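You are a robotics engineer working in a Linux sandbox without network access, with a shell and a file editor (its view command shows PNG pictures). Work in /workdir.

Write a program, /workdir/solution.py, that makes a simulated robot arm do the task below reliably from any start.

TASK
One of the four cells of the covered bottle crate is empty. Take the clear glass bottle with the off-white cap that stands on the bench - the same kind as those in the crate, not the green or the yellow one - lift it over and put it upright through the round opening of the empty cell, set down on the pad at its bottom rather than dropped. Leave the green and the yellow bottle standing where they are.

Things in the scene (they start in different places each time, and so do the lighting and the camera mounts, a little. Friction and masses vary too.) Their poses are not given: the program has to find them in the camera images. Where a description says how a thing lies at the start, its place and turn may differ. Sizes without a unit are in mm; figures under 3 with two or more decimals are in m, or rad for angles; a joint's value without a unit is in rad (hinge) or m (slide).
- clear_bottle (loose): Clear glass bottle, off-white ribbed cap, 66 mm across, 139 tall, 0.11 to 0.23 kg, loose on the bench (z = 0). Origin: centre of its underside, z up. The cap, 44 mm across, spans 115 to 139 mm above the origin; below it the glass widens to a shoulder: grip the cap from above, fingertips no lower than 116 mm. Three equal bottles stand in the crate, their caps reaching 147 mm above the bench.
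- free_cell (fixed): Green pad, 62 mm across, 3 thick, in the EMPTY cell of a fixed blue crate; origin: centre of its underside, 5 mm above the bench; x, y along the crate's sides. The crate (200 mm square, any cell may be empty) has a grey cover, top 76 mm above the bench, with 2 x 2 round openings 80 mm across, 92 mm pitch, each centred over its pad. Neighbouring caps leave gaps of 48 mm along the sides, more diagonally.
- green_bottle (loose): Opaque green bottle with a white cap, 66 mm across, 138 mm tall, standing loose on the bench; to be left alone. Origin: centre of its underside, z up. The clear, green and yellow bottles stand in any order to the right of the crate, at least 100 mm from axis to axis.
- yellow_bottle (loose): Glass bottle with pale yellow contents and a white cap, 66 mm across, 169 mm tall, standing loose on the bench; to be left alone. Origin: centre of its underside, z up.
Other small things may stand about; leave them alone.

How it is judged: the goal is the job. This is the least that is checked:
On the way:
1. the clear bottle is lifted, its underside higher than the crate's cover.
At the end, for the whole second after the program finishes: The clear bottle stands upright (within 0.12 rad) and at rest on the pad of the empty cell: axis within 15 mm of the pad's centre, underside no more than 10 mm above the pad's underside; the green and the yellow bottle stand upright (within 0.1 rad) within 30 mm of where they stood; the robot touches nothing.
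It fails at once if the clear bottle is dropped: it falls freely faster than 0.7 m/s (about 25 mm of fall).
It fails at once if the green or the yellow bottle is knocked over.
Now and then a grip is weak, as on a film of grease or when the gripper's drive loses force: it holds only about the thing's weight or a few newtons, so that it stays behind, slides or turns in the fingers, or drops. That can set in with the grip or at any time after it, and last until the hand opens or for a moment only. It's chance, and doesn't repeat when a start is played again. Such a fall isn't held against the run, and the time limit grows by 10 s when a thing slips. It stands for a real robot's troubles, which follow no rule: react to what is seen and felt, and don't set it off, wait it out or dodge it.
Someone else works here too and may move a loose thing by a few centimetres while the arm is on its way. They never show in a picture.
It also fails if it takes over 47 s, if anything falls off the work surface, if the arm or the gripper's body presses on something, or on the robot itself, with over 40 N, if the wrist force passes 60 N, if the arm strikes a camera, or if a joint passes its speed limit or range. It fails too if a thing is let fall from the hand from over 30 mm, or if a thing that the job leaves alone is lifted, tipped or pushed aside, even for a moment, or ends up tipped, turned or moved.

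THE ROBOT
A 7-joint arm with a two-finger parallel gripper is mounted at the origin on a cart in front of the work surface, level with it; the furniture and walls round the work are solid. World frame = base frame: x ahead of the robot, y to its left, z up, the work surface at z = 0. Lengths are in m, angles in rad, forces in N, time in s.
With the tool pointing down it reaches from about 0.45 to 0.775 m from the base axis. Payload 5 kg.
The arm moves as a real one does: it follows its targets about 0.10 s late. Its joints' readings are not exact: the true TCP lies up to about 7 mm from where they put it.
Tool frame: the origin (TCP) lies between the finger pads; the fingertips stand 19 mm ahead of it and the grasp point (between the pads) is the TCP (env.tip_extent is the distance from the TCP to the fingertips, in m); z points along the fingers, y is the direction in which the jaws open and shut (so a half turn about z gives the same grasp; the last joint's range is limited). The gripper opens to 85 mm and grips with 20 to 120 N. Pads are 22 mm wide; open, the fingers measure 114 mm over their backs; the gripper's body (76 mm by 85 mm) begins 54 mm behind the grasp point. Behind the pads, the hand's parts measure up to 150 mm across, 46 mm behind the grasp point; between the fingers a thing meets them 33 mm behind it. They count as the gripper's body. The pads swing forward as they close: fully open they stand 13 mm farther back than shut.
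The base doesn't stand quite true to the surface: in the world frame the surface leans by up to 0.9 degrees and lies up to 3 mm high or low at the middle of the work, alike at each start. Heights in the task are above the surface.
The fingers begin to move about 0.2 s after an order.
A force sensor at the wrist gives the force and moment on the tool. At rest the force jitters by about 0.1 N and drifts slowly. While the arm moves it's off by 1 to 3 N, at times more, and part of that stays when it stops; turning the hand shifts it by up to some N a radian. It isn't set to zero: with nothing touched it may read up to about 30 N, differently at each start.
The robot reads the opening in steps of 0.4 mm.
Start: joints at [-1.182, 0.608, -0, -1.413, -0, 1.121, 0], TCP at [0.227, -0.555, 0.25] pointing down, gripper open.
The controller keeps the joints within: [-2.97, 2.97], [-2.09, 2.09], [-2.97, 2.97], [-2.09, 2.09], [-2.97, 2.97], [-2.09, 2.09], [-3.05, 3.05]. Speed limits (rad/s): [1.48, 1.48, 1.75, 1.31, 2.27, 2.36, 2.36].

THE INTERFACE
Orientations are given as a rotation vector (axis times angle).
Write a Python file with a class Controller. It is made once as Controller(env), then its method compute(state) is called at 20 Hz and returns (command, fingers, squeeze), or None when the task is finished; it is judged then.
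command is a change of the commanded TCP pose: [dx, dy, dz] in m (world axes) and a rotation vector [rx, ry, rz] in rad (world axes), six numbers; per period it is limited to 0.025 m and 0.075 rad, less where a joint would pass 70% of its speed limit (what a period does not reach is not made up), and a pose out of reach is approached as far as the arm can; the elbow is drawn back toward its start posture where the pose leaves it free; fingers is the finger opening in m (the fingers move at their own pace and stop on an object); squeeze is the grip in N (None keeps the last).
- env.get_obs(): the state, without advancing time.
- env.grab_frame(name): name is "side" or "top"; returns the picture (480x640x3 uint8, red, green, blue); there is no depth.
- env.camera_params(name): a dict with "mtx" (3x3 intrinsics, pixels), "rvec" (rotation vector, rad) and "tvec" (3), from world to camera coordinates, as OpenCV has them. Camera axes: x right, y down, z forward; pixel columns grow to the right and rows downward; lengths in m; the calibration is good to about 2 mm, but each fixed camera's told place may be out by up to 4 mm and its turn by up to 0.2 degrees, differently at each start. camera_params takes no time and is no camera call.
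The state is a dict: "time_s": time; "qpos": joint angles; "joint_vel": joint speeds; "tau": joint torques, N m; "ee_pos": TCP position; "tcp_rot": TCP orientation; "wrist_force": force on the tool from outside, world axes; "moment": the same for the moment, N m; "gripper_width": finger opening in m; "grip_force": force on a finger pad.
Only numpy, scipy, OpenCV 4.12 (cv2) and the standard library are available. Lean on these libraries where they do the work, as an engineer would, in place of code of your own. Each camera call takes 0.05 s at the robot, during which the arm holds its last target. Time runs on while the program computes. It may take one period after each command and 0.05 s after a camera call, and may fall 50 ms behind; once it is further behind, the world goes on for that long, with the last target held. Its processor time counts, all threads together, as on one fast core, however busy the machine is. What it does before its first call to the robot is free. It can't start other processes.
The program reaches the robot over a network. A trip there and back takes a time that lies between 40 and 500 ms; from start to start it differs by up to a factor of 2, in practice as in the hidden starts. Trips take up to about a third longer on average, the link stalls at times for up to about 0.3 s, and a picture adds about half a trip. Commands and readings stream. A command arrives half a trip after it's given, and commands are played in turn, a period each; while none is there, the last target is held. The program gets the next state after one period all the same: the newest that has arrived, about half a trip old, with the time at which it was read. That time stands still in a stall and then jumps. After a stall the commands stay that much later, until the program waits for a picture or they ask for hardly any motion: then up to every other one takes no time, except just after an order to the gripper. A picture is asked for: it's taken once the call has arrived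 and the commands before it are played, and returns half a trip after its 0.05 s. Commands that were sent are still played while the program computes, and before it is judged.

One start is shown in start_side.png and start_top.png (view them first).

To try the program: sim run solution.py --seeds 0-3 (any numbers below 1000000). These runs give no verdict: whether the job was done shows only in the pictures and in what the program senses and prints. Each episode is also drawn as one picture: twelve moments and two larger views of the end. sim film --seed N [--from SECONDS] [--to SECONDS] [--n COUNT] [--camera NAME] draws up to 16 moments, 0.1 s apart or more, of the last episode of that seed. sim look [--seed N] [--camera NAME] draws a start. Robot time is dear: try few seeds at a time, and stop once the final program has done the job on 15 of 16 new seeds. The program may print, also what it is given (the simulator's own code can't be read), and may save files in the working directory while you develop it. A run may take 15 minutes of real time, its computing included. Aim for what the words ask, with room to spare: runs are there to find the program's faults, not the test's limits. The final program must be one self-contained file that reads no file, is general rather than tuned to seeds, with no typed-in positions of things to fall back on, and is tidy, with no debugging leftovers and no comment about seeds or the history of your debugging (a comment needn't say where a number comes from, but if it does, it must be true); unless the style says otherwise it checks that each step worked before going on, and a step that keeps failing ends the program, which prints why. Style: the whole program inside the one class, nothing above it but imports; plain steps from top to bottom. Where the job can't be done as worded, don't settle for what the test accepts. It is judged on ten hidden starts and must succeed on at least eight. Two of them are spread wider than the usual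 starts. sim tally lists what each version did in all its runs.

View /workdir/start_side.png

View /workdir/start_top.png

```bash
cd /workdir; ls -la; sim --help; sim run --help; sim look --help; sim film --help; nproc; python3 -c "import cv2, scipy; print(cv2.__version__, scipy.__version__)"
```

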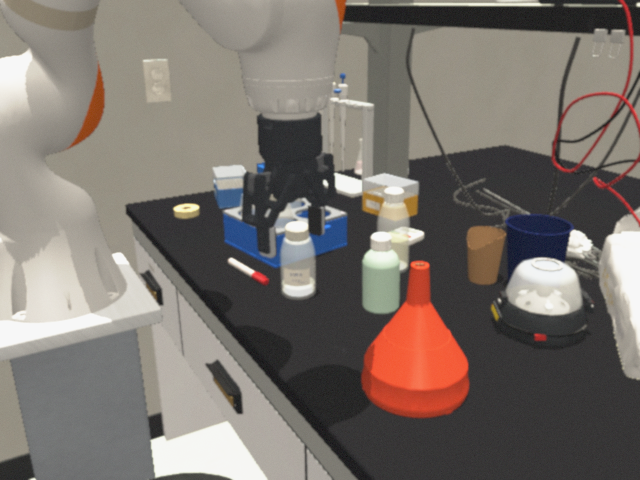

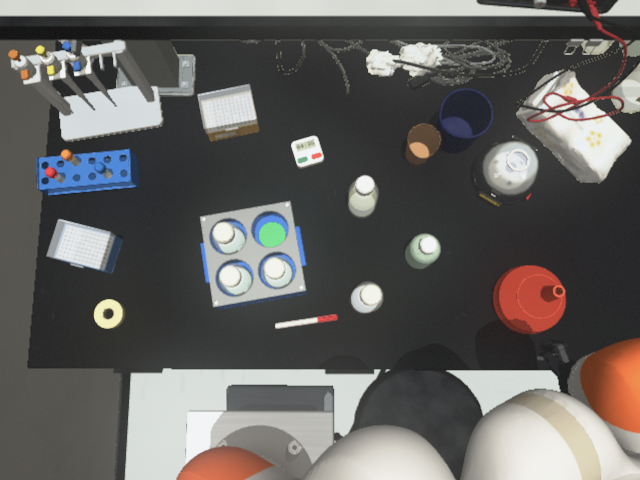

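```text
total 856
drwxr-xr-x  3 agent agent   4096 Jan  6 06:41 .
drwxr-xr-x 23 root  root    4096 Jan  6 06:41 ..
drwxr-xr-x  2 agent agent   4096 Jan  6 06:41 pics
-rw-r--r--  1 agent agent 452413 Jan  1  1970 start_side.png
-rw-r--r--  1 agent agent 406988 Jan  1  1970 start_top.png
usage: sim [-h] {run,look,film,tally} ...

positional arguments:
  {run,look,film,tally}

options:
  -h, --help            show this help message and exit
usage: sim run [-h] [--seeds SEEDS] [--film] program

positional arguments:
  program

options:
  -h, --help     show this help message and exit
  --seeds SEEDS
  --film
usage: sim look [-h] [--seed SEED] [--camera CAMERA]

options:
  -h, --help       show this help message and exit
  --seed SEED
  --camera CAMERA
usage: sim film [-h] [--seed SEED] [--from START] [--to STOP] [--n N]
                [--camera CAMERA]

options:
  -h, --help       show this help message and exit
  --seed SEED
  --from START
  --to STOP
  --n N
  --camera CAMERA
4
4.12.0 1.16.1
```

```bash
cd /workdir; for s in 0 1 2 3 4 5; do sim look --seed $s --camera top; done; ls pics; sim tally
```

```bash
cd /workdir; mkdir -p d; cat > probe.py <<'E'
import numpy as np, cv2, time, os, pickle
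class Controller:
    def __init__(s, env):
        s.env=env
        o=env.get_obs(); print(o, env.tip_extent)
        d={}
        for n in ("top","side"):
            d[n]=env.grab_frame(n); d[n+"_p"]=env.camera_params(n); print(d[n+"_p"], env.get_obs()["time_s"])
        pickle.dump(d,open("/workdir/d/s%d.pkl"%time.time_ns(),"wb"))
    def compute(s,state):
        return None
E
sim run probe.py --seeds 0-1; ls d pics
```

```text
picture: /workdir/pics/look_1.png
picture: /workdir/pics/look_2.png
picture: /workdir/pics/look_3.png
picture: /workdir/pics/look_4.png
picture: /workdir/pics/look_5.png
picture: /workdir/pics/look_6.png
look_1.png
look_2.png
look_3.png
look_4.png
look_5.png
look_6.png
no runs yet
```

```text
seed 0: ran (1.73 s)
  peaks (forces smoothed over 0.04 s; joint_speed as a share of its limit): {'wrist_N': 0.03, 'joint_speed': 0.0}
  printed:
    {'time_s': 0.0, 'qpos': array([-1.18200605e+00,  6.07796811e-01,  1.15179563e-05, -1.41319736e+00,
           -2.91901840e-08,  1.12058585e+00,  1.14239153e-05]), 'joint_vel': array([-0.00162954, -0.00036586, -0.00154362,  0.00035345,  0.00093011,
            0.00294605,  0.00028971]), 'tau': array([-3.45755684e-01, -5.81361884e+01, -5.83461181e-01,  2.38991024e+01,
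           -6.54814387e-01,  9.29682893e-04,  2.30249660e-02]), 'ee_pos': array([ 0.2274449 , -0.55521231,  0.25032396]), 'tcp_rot': array([ 2.60871964e+00, -1.75047886e+00,  2.21994040e-05]), 'wrist_force': array([ 2.15097155,  4.12265482, -6.9047122 ]), 'moment': array([ 0.12814371, -0.00950483,  0.0318383 ]), 'grip_force': 0.0, 'gripper_width': 0.085456} 0.019
    {'mtx': array([[599.17140487,   0.        , 313.84093609],
           [  0.        , 599.17140487, 245.03052634],
           [  0.        ,   0.        ,   1.        ]]), 'rvec': array([ 2.12834125, -2.12112893,  0.18211112]), 'tvec': array([-0.10201483,  0.51216221,  1.26153763])} 0.1667
    {'mtx': array([[638.43521118,   0.        , 317.17571993],
           [  0.        , 638.43521118, 238.84366954],
           [  0.        ,   0.        ,   1.        ]]), 'rvec': array([ 1.86973932, -0.51013345,  0.3227934 ]), 'tvec': array([-0.4953072 ,  0.09565654,  1.20310219])} 0.375
seed 1: ran (1.72 s)
  peaks (forces smoothed over 0.04 s; joint_speed as a share of its limit): {'wrist_N': 0.03, 'joint_speed': 0.0}
  printed:
    {'time_s': 0.0, 'qpos': array([-1.18199876e+00,  6.07803494e-01,  1.34828411e-06, -1.41320462e+00,
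            2.03077710e-06,  1.12060514e+00, -2.98972332e-06]), 'joint_vel': array([-0.00137456,  0.00028168,  0.00178296,  0.00186184,  0.00114897,
            0.00162255,  0.00078925]), 'tau': array([-3.42402274e-01, -5.81112359e+01, -5.71465579e-01,  2.39288056e+01,
           -6.32586970e-01,  1.05132112e-02,  2.26342762e-02]), 'ee_pos': array([ 0.22744063, -0.55520386,  0.25031733]), 'tcp_rot': array([-2.60872054e+00,  1.75045589e+00,  2.46041274e-05]), 'wrist_force': array([ 0.61075095, -3.93845539, -1.78069488]), 'moment': array([ 0.01321273, -0.01022483,  0.00621363]), 'grip_force': 0.0, 'gripper_width': 0.085456} 0.019
    {'mtx': array([[599.17140487,   0.        , 313.84093609],
           [  0.        , 599.17140487, 245.03052634],
           [  0.        ,   0.        ,   1.        ]]), 'rvec': array([ 2.11918789, -2.1609634 ,  0.16150019]), 'tvec': array([-0.11035138,  0.48511797,  1.26988859])} 0.15
    {'mtx': array([[638.43521118,   0.        , 317.17571993],
           [  0.        , 638.43521118, 238.84366954],
           [  0.        ,   0.        ,   1.        ]]), 'rvec': array([ 1.90734037, -0.50012418,  0.31936396]), 'tvec': array([-0.50082428,  0.07414265,  1.20574149])} 0.3667
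2 run
d:
s1799217802955386960.pkl
s1799217805325070727.pkl

pics:
look_1.png
look_2.png
look_3.png
look_4.png
look_5.png
look_6.png
```

```bash
cd /workdir; python3 -c "
import cv2,numpy as np
im=[cv2.imread(f'pics/look_{i}.png') for i in range(1,7)]
print(im[0].shape)
cv2.imwrite('m.png',np.vstack([np.hstack(im[0:2]),np.hstack(im[2:4]),np.hstack(im[4:6])]))
import pickle,glob
for f in sorted(glob.glob('d/*')):
  d=pickle.load(open(f,'rb'))
  for n in ('top','side'):
    p=d[n+'_p'];R=cv2.Rodrigues(p['rvec'])[0];print(n,-R.T@p['tvec'],R[2])
"
```

View /workdir/m.png

```text
(480, 640, 3)
top [ 0.28292385 -0.12167997  1.32863914] [ 0.15298725  0.00143902 -0.98822711]
side [-0.08246682 -1.19789366  0.51805853] [ 0.44377018  0.81263607 -0.37774414]
top [ 0.28066807 -0.11026239  1.33163884] [ 0.17738534  0.00764107 -0.98411181]
side [-0.09994649 -1.20287478  0.49501235] [ 0.45610565  0.81969124 -0.34651681]
```

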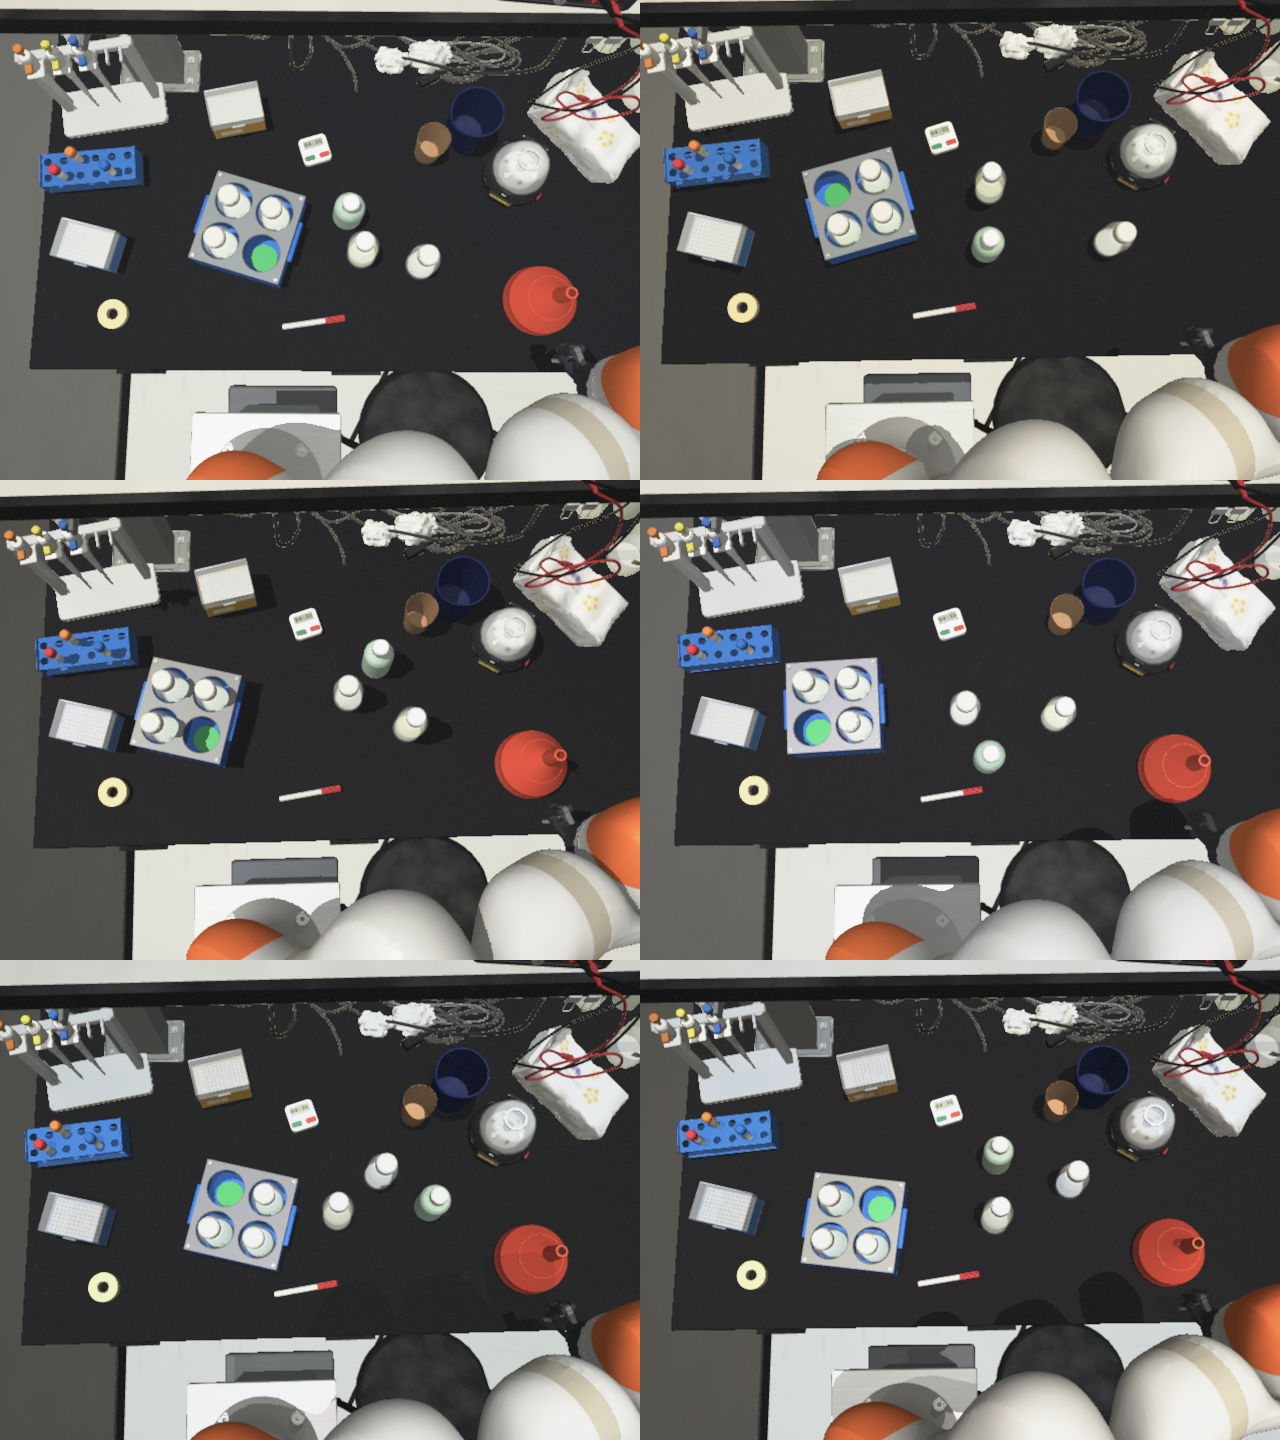

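```bash
cd /workdir; sed -i 's/print(o, env.tip_extent)/pass/; s/; print(d\[n+"_p"\], env.get_obs()\["time_s"\])/; print(env.get_obs()["time_s"])/' probe.py; sim run probe.py --seeds 2-13 | grep -v peaks | tr -d '\n'; python3 -c "
import cv2,numpy as np,pickle,glob
T=[];S=[]
for f in sorted(glob.glob('d/*'))[:6]:
  d=pickle.load(open(f,'rb'))
  T.append(cv2.resize(d['top'][140:330,130:510,::-1],None,fx=2.5,fy=2.5,interpolation=cv2.INTER_CUBIC))
  S.append(cv2.resize(d['side'][150:340,150:530,::-1],None,fx=2.5,fy=2.5,interpolation=cv2.INTER_CUBIC))
cv2.imwrite('m.png',np.vstack([np.hstack([a,b]) for a,b in zip(T[:4],S[:4])]))
"
```

View /workdir/m.png

```text
seed 2: ran (1.87 s)  printed:    0.2    0.4917seed 3: ran (1.83 s)  printed:    0.1917    0.4667seed 4: ran (1.71 s)  printed:    0.1583    0.3417seed 5: ran (1.89 s, 0.1 s of it while the program computed)  printed:    0.275    0.525seed 6: ran (1.8 s)  printed:    0.1833    0.4333seed 7: ran (1.97 s)  printed:    0.25    0.575seed 8: ran (1.9 s)  printed:    0.225    0.525seed 9: ran (1.86 s)  printed:    0.2167    0.4833seed 10: ran (1.92 s, 0.06 s of it while the program computed)  printed:    0.1917    0.4917seed 11: ran (1.9 s)  printed:    0.2167    0.5167seed 12: ran (1.82 s)  printed:    0.175    0.4417seed 13: ran (1.92 s)  printed:    0.2167    0.541712 run
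```

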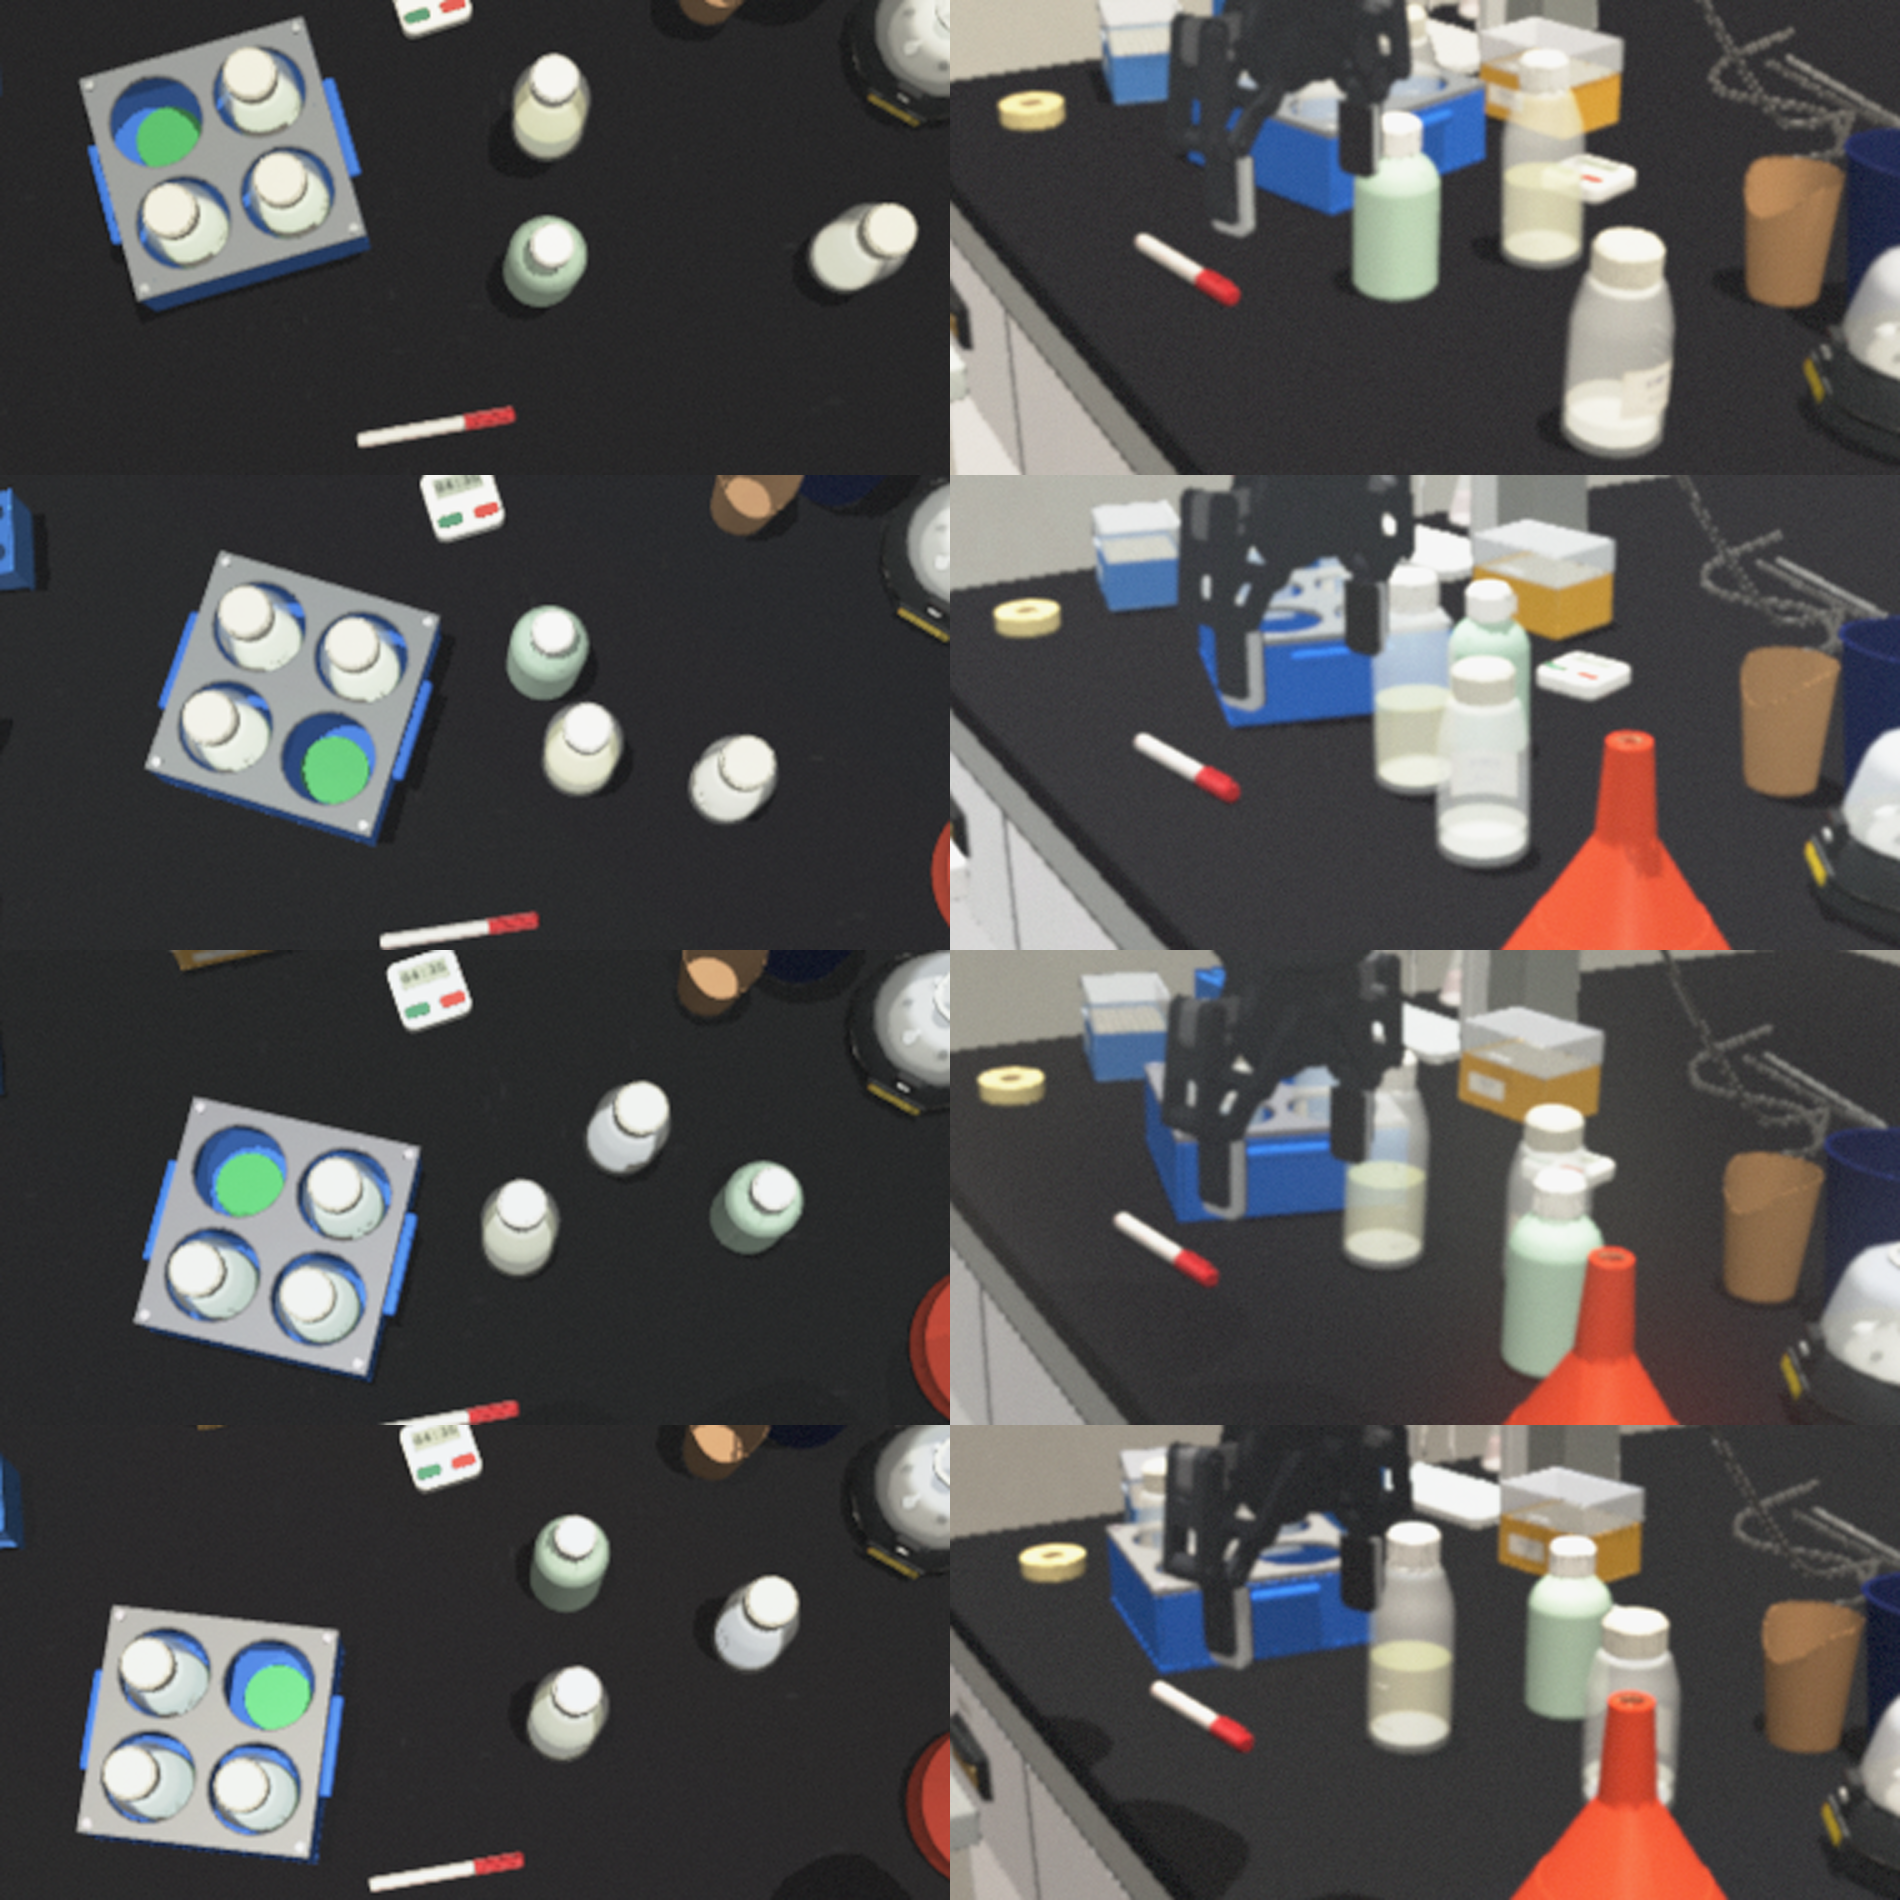

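```bash
cd /workdir; cat > z.py <<'E'
import cv2,numpy as np,pickle,glob
rows=[]
for f in sorted(glob.glob('d/s*')):
  d=pickle.load(open(f,'rb')); im=d['top']
  g=cv2.cvtColor(im,cv2.COLOR_RGB2GRAY)
  n,l,st,c=cv2.connectedComponentsWithStats((g>100).astype(np.uint8))
  r=[]
  for s,cc in zip(st,c):
    if 600<s[4]<2500 and 320<cc[0]<500 and 160<cc[1]<320:
      x,y=cc.astype(int); r.append(cv2.resize(im[y-26:y+26,x-26:x+26,::-1],None,fx=5,fy=5,interpolation=cv2.INTER_CUBIC))
  r=(r+[np.zeros((260,260,3),np.uint8)]*3)[:3]
  rows.append(np.hstack(r))
cv2.imwrite('m.png',np.vstack([np.hstack(rows[i:i+2]) for i in range(0,14,2)]))
E
python3 z.py
```

View /workdir/m.png

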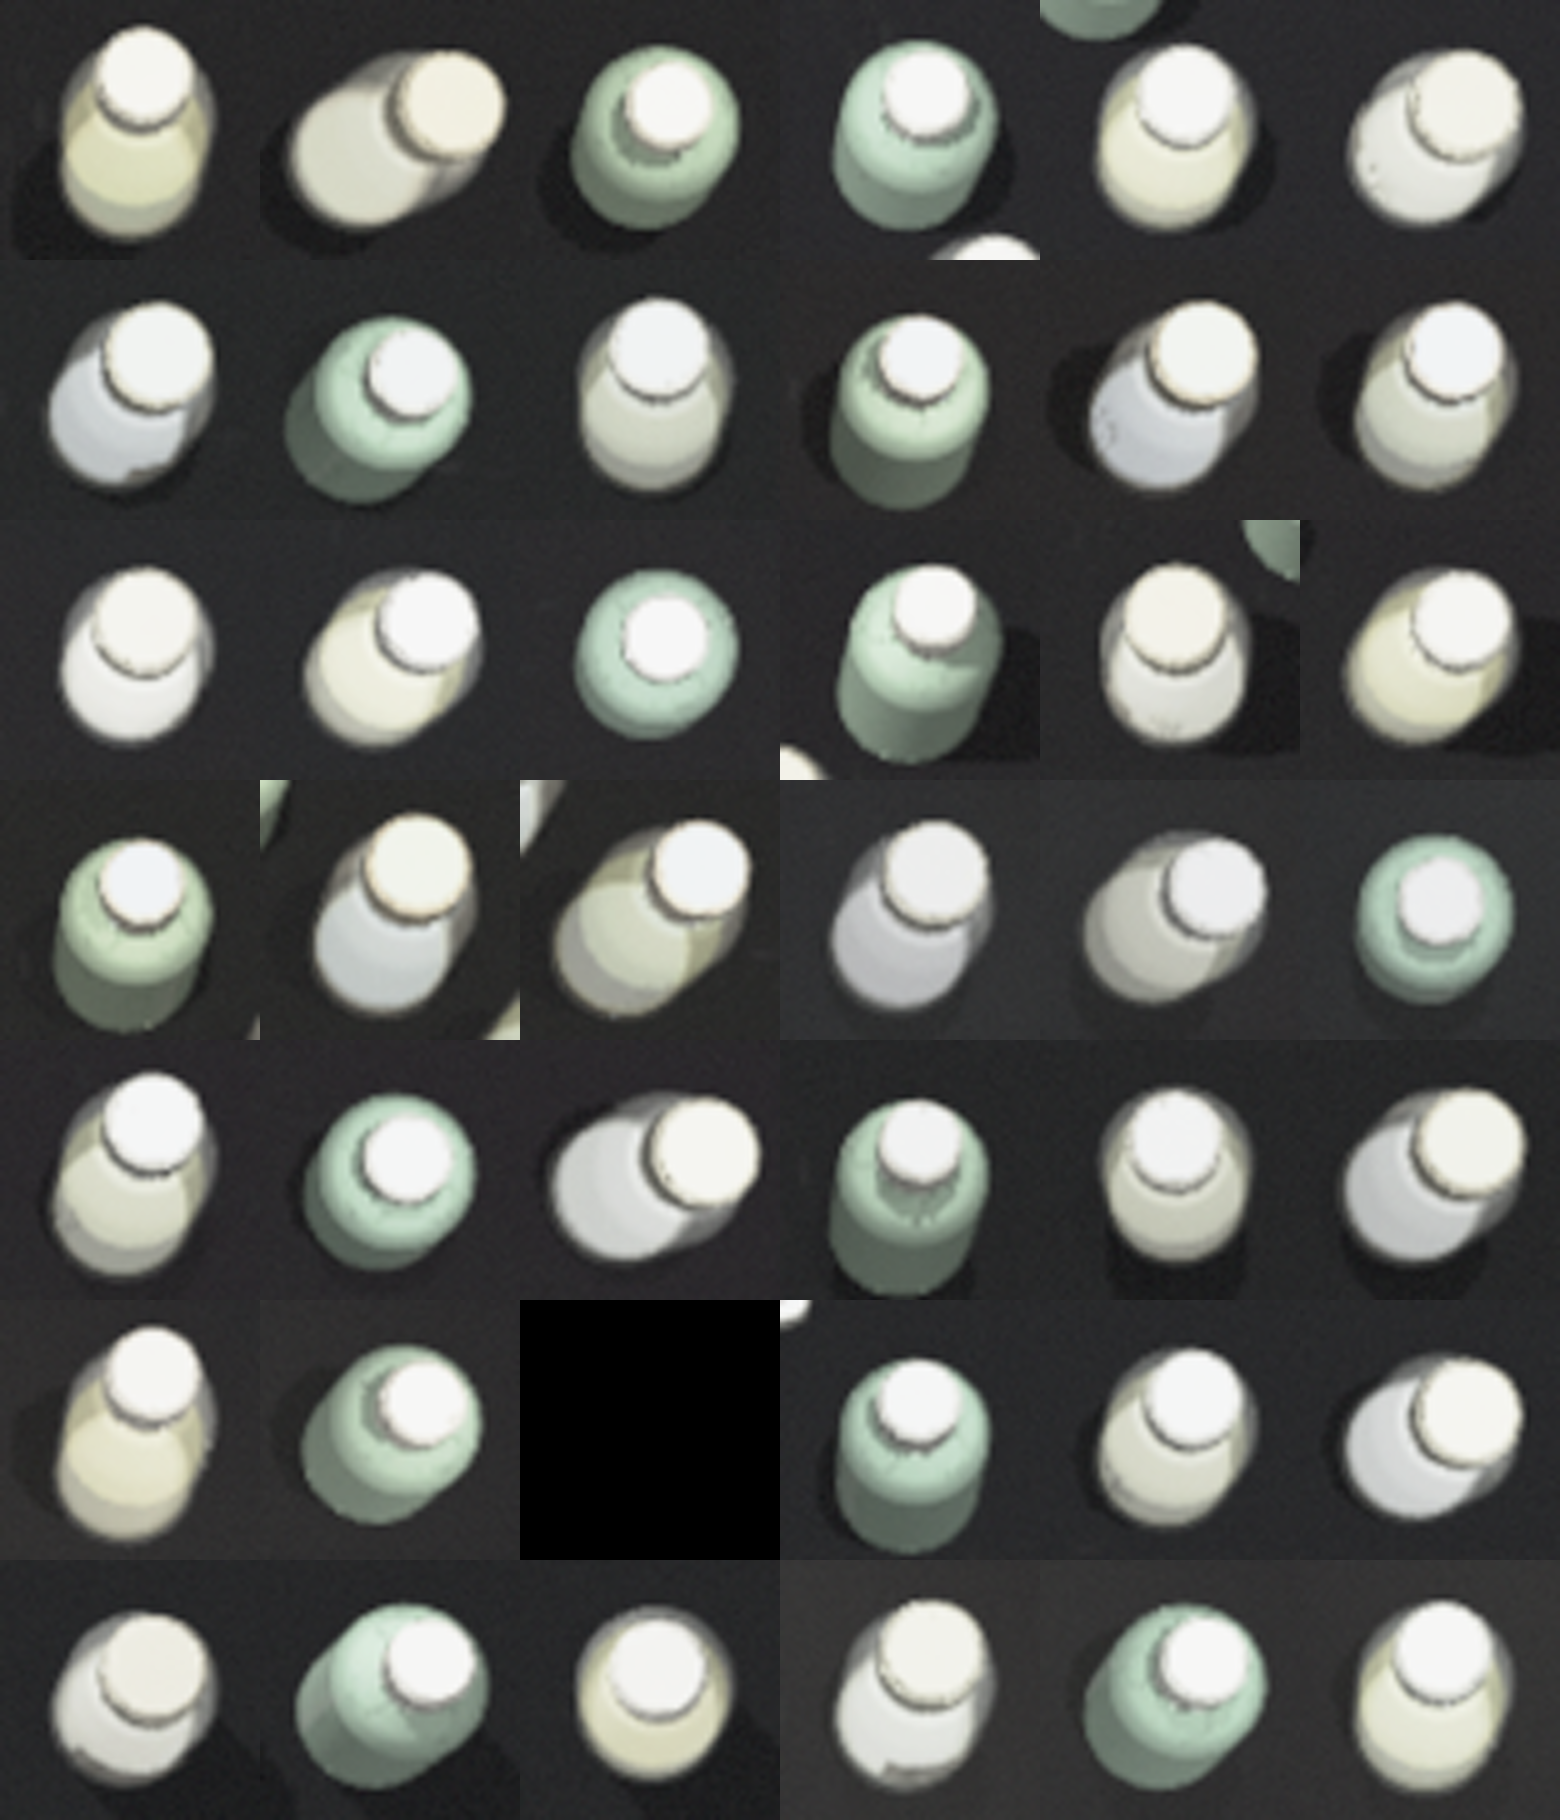

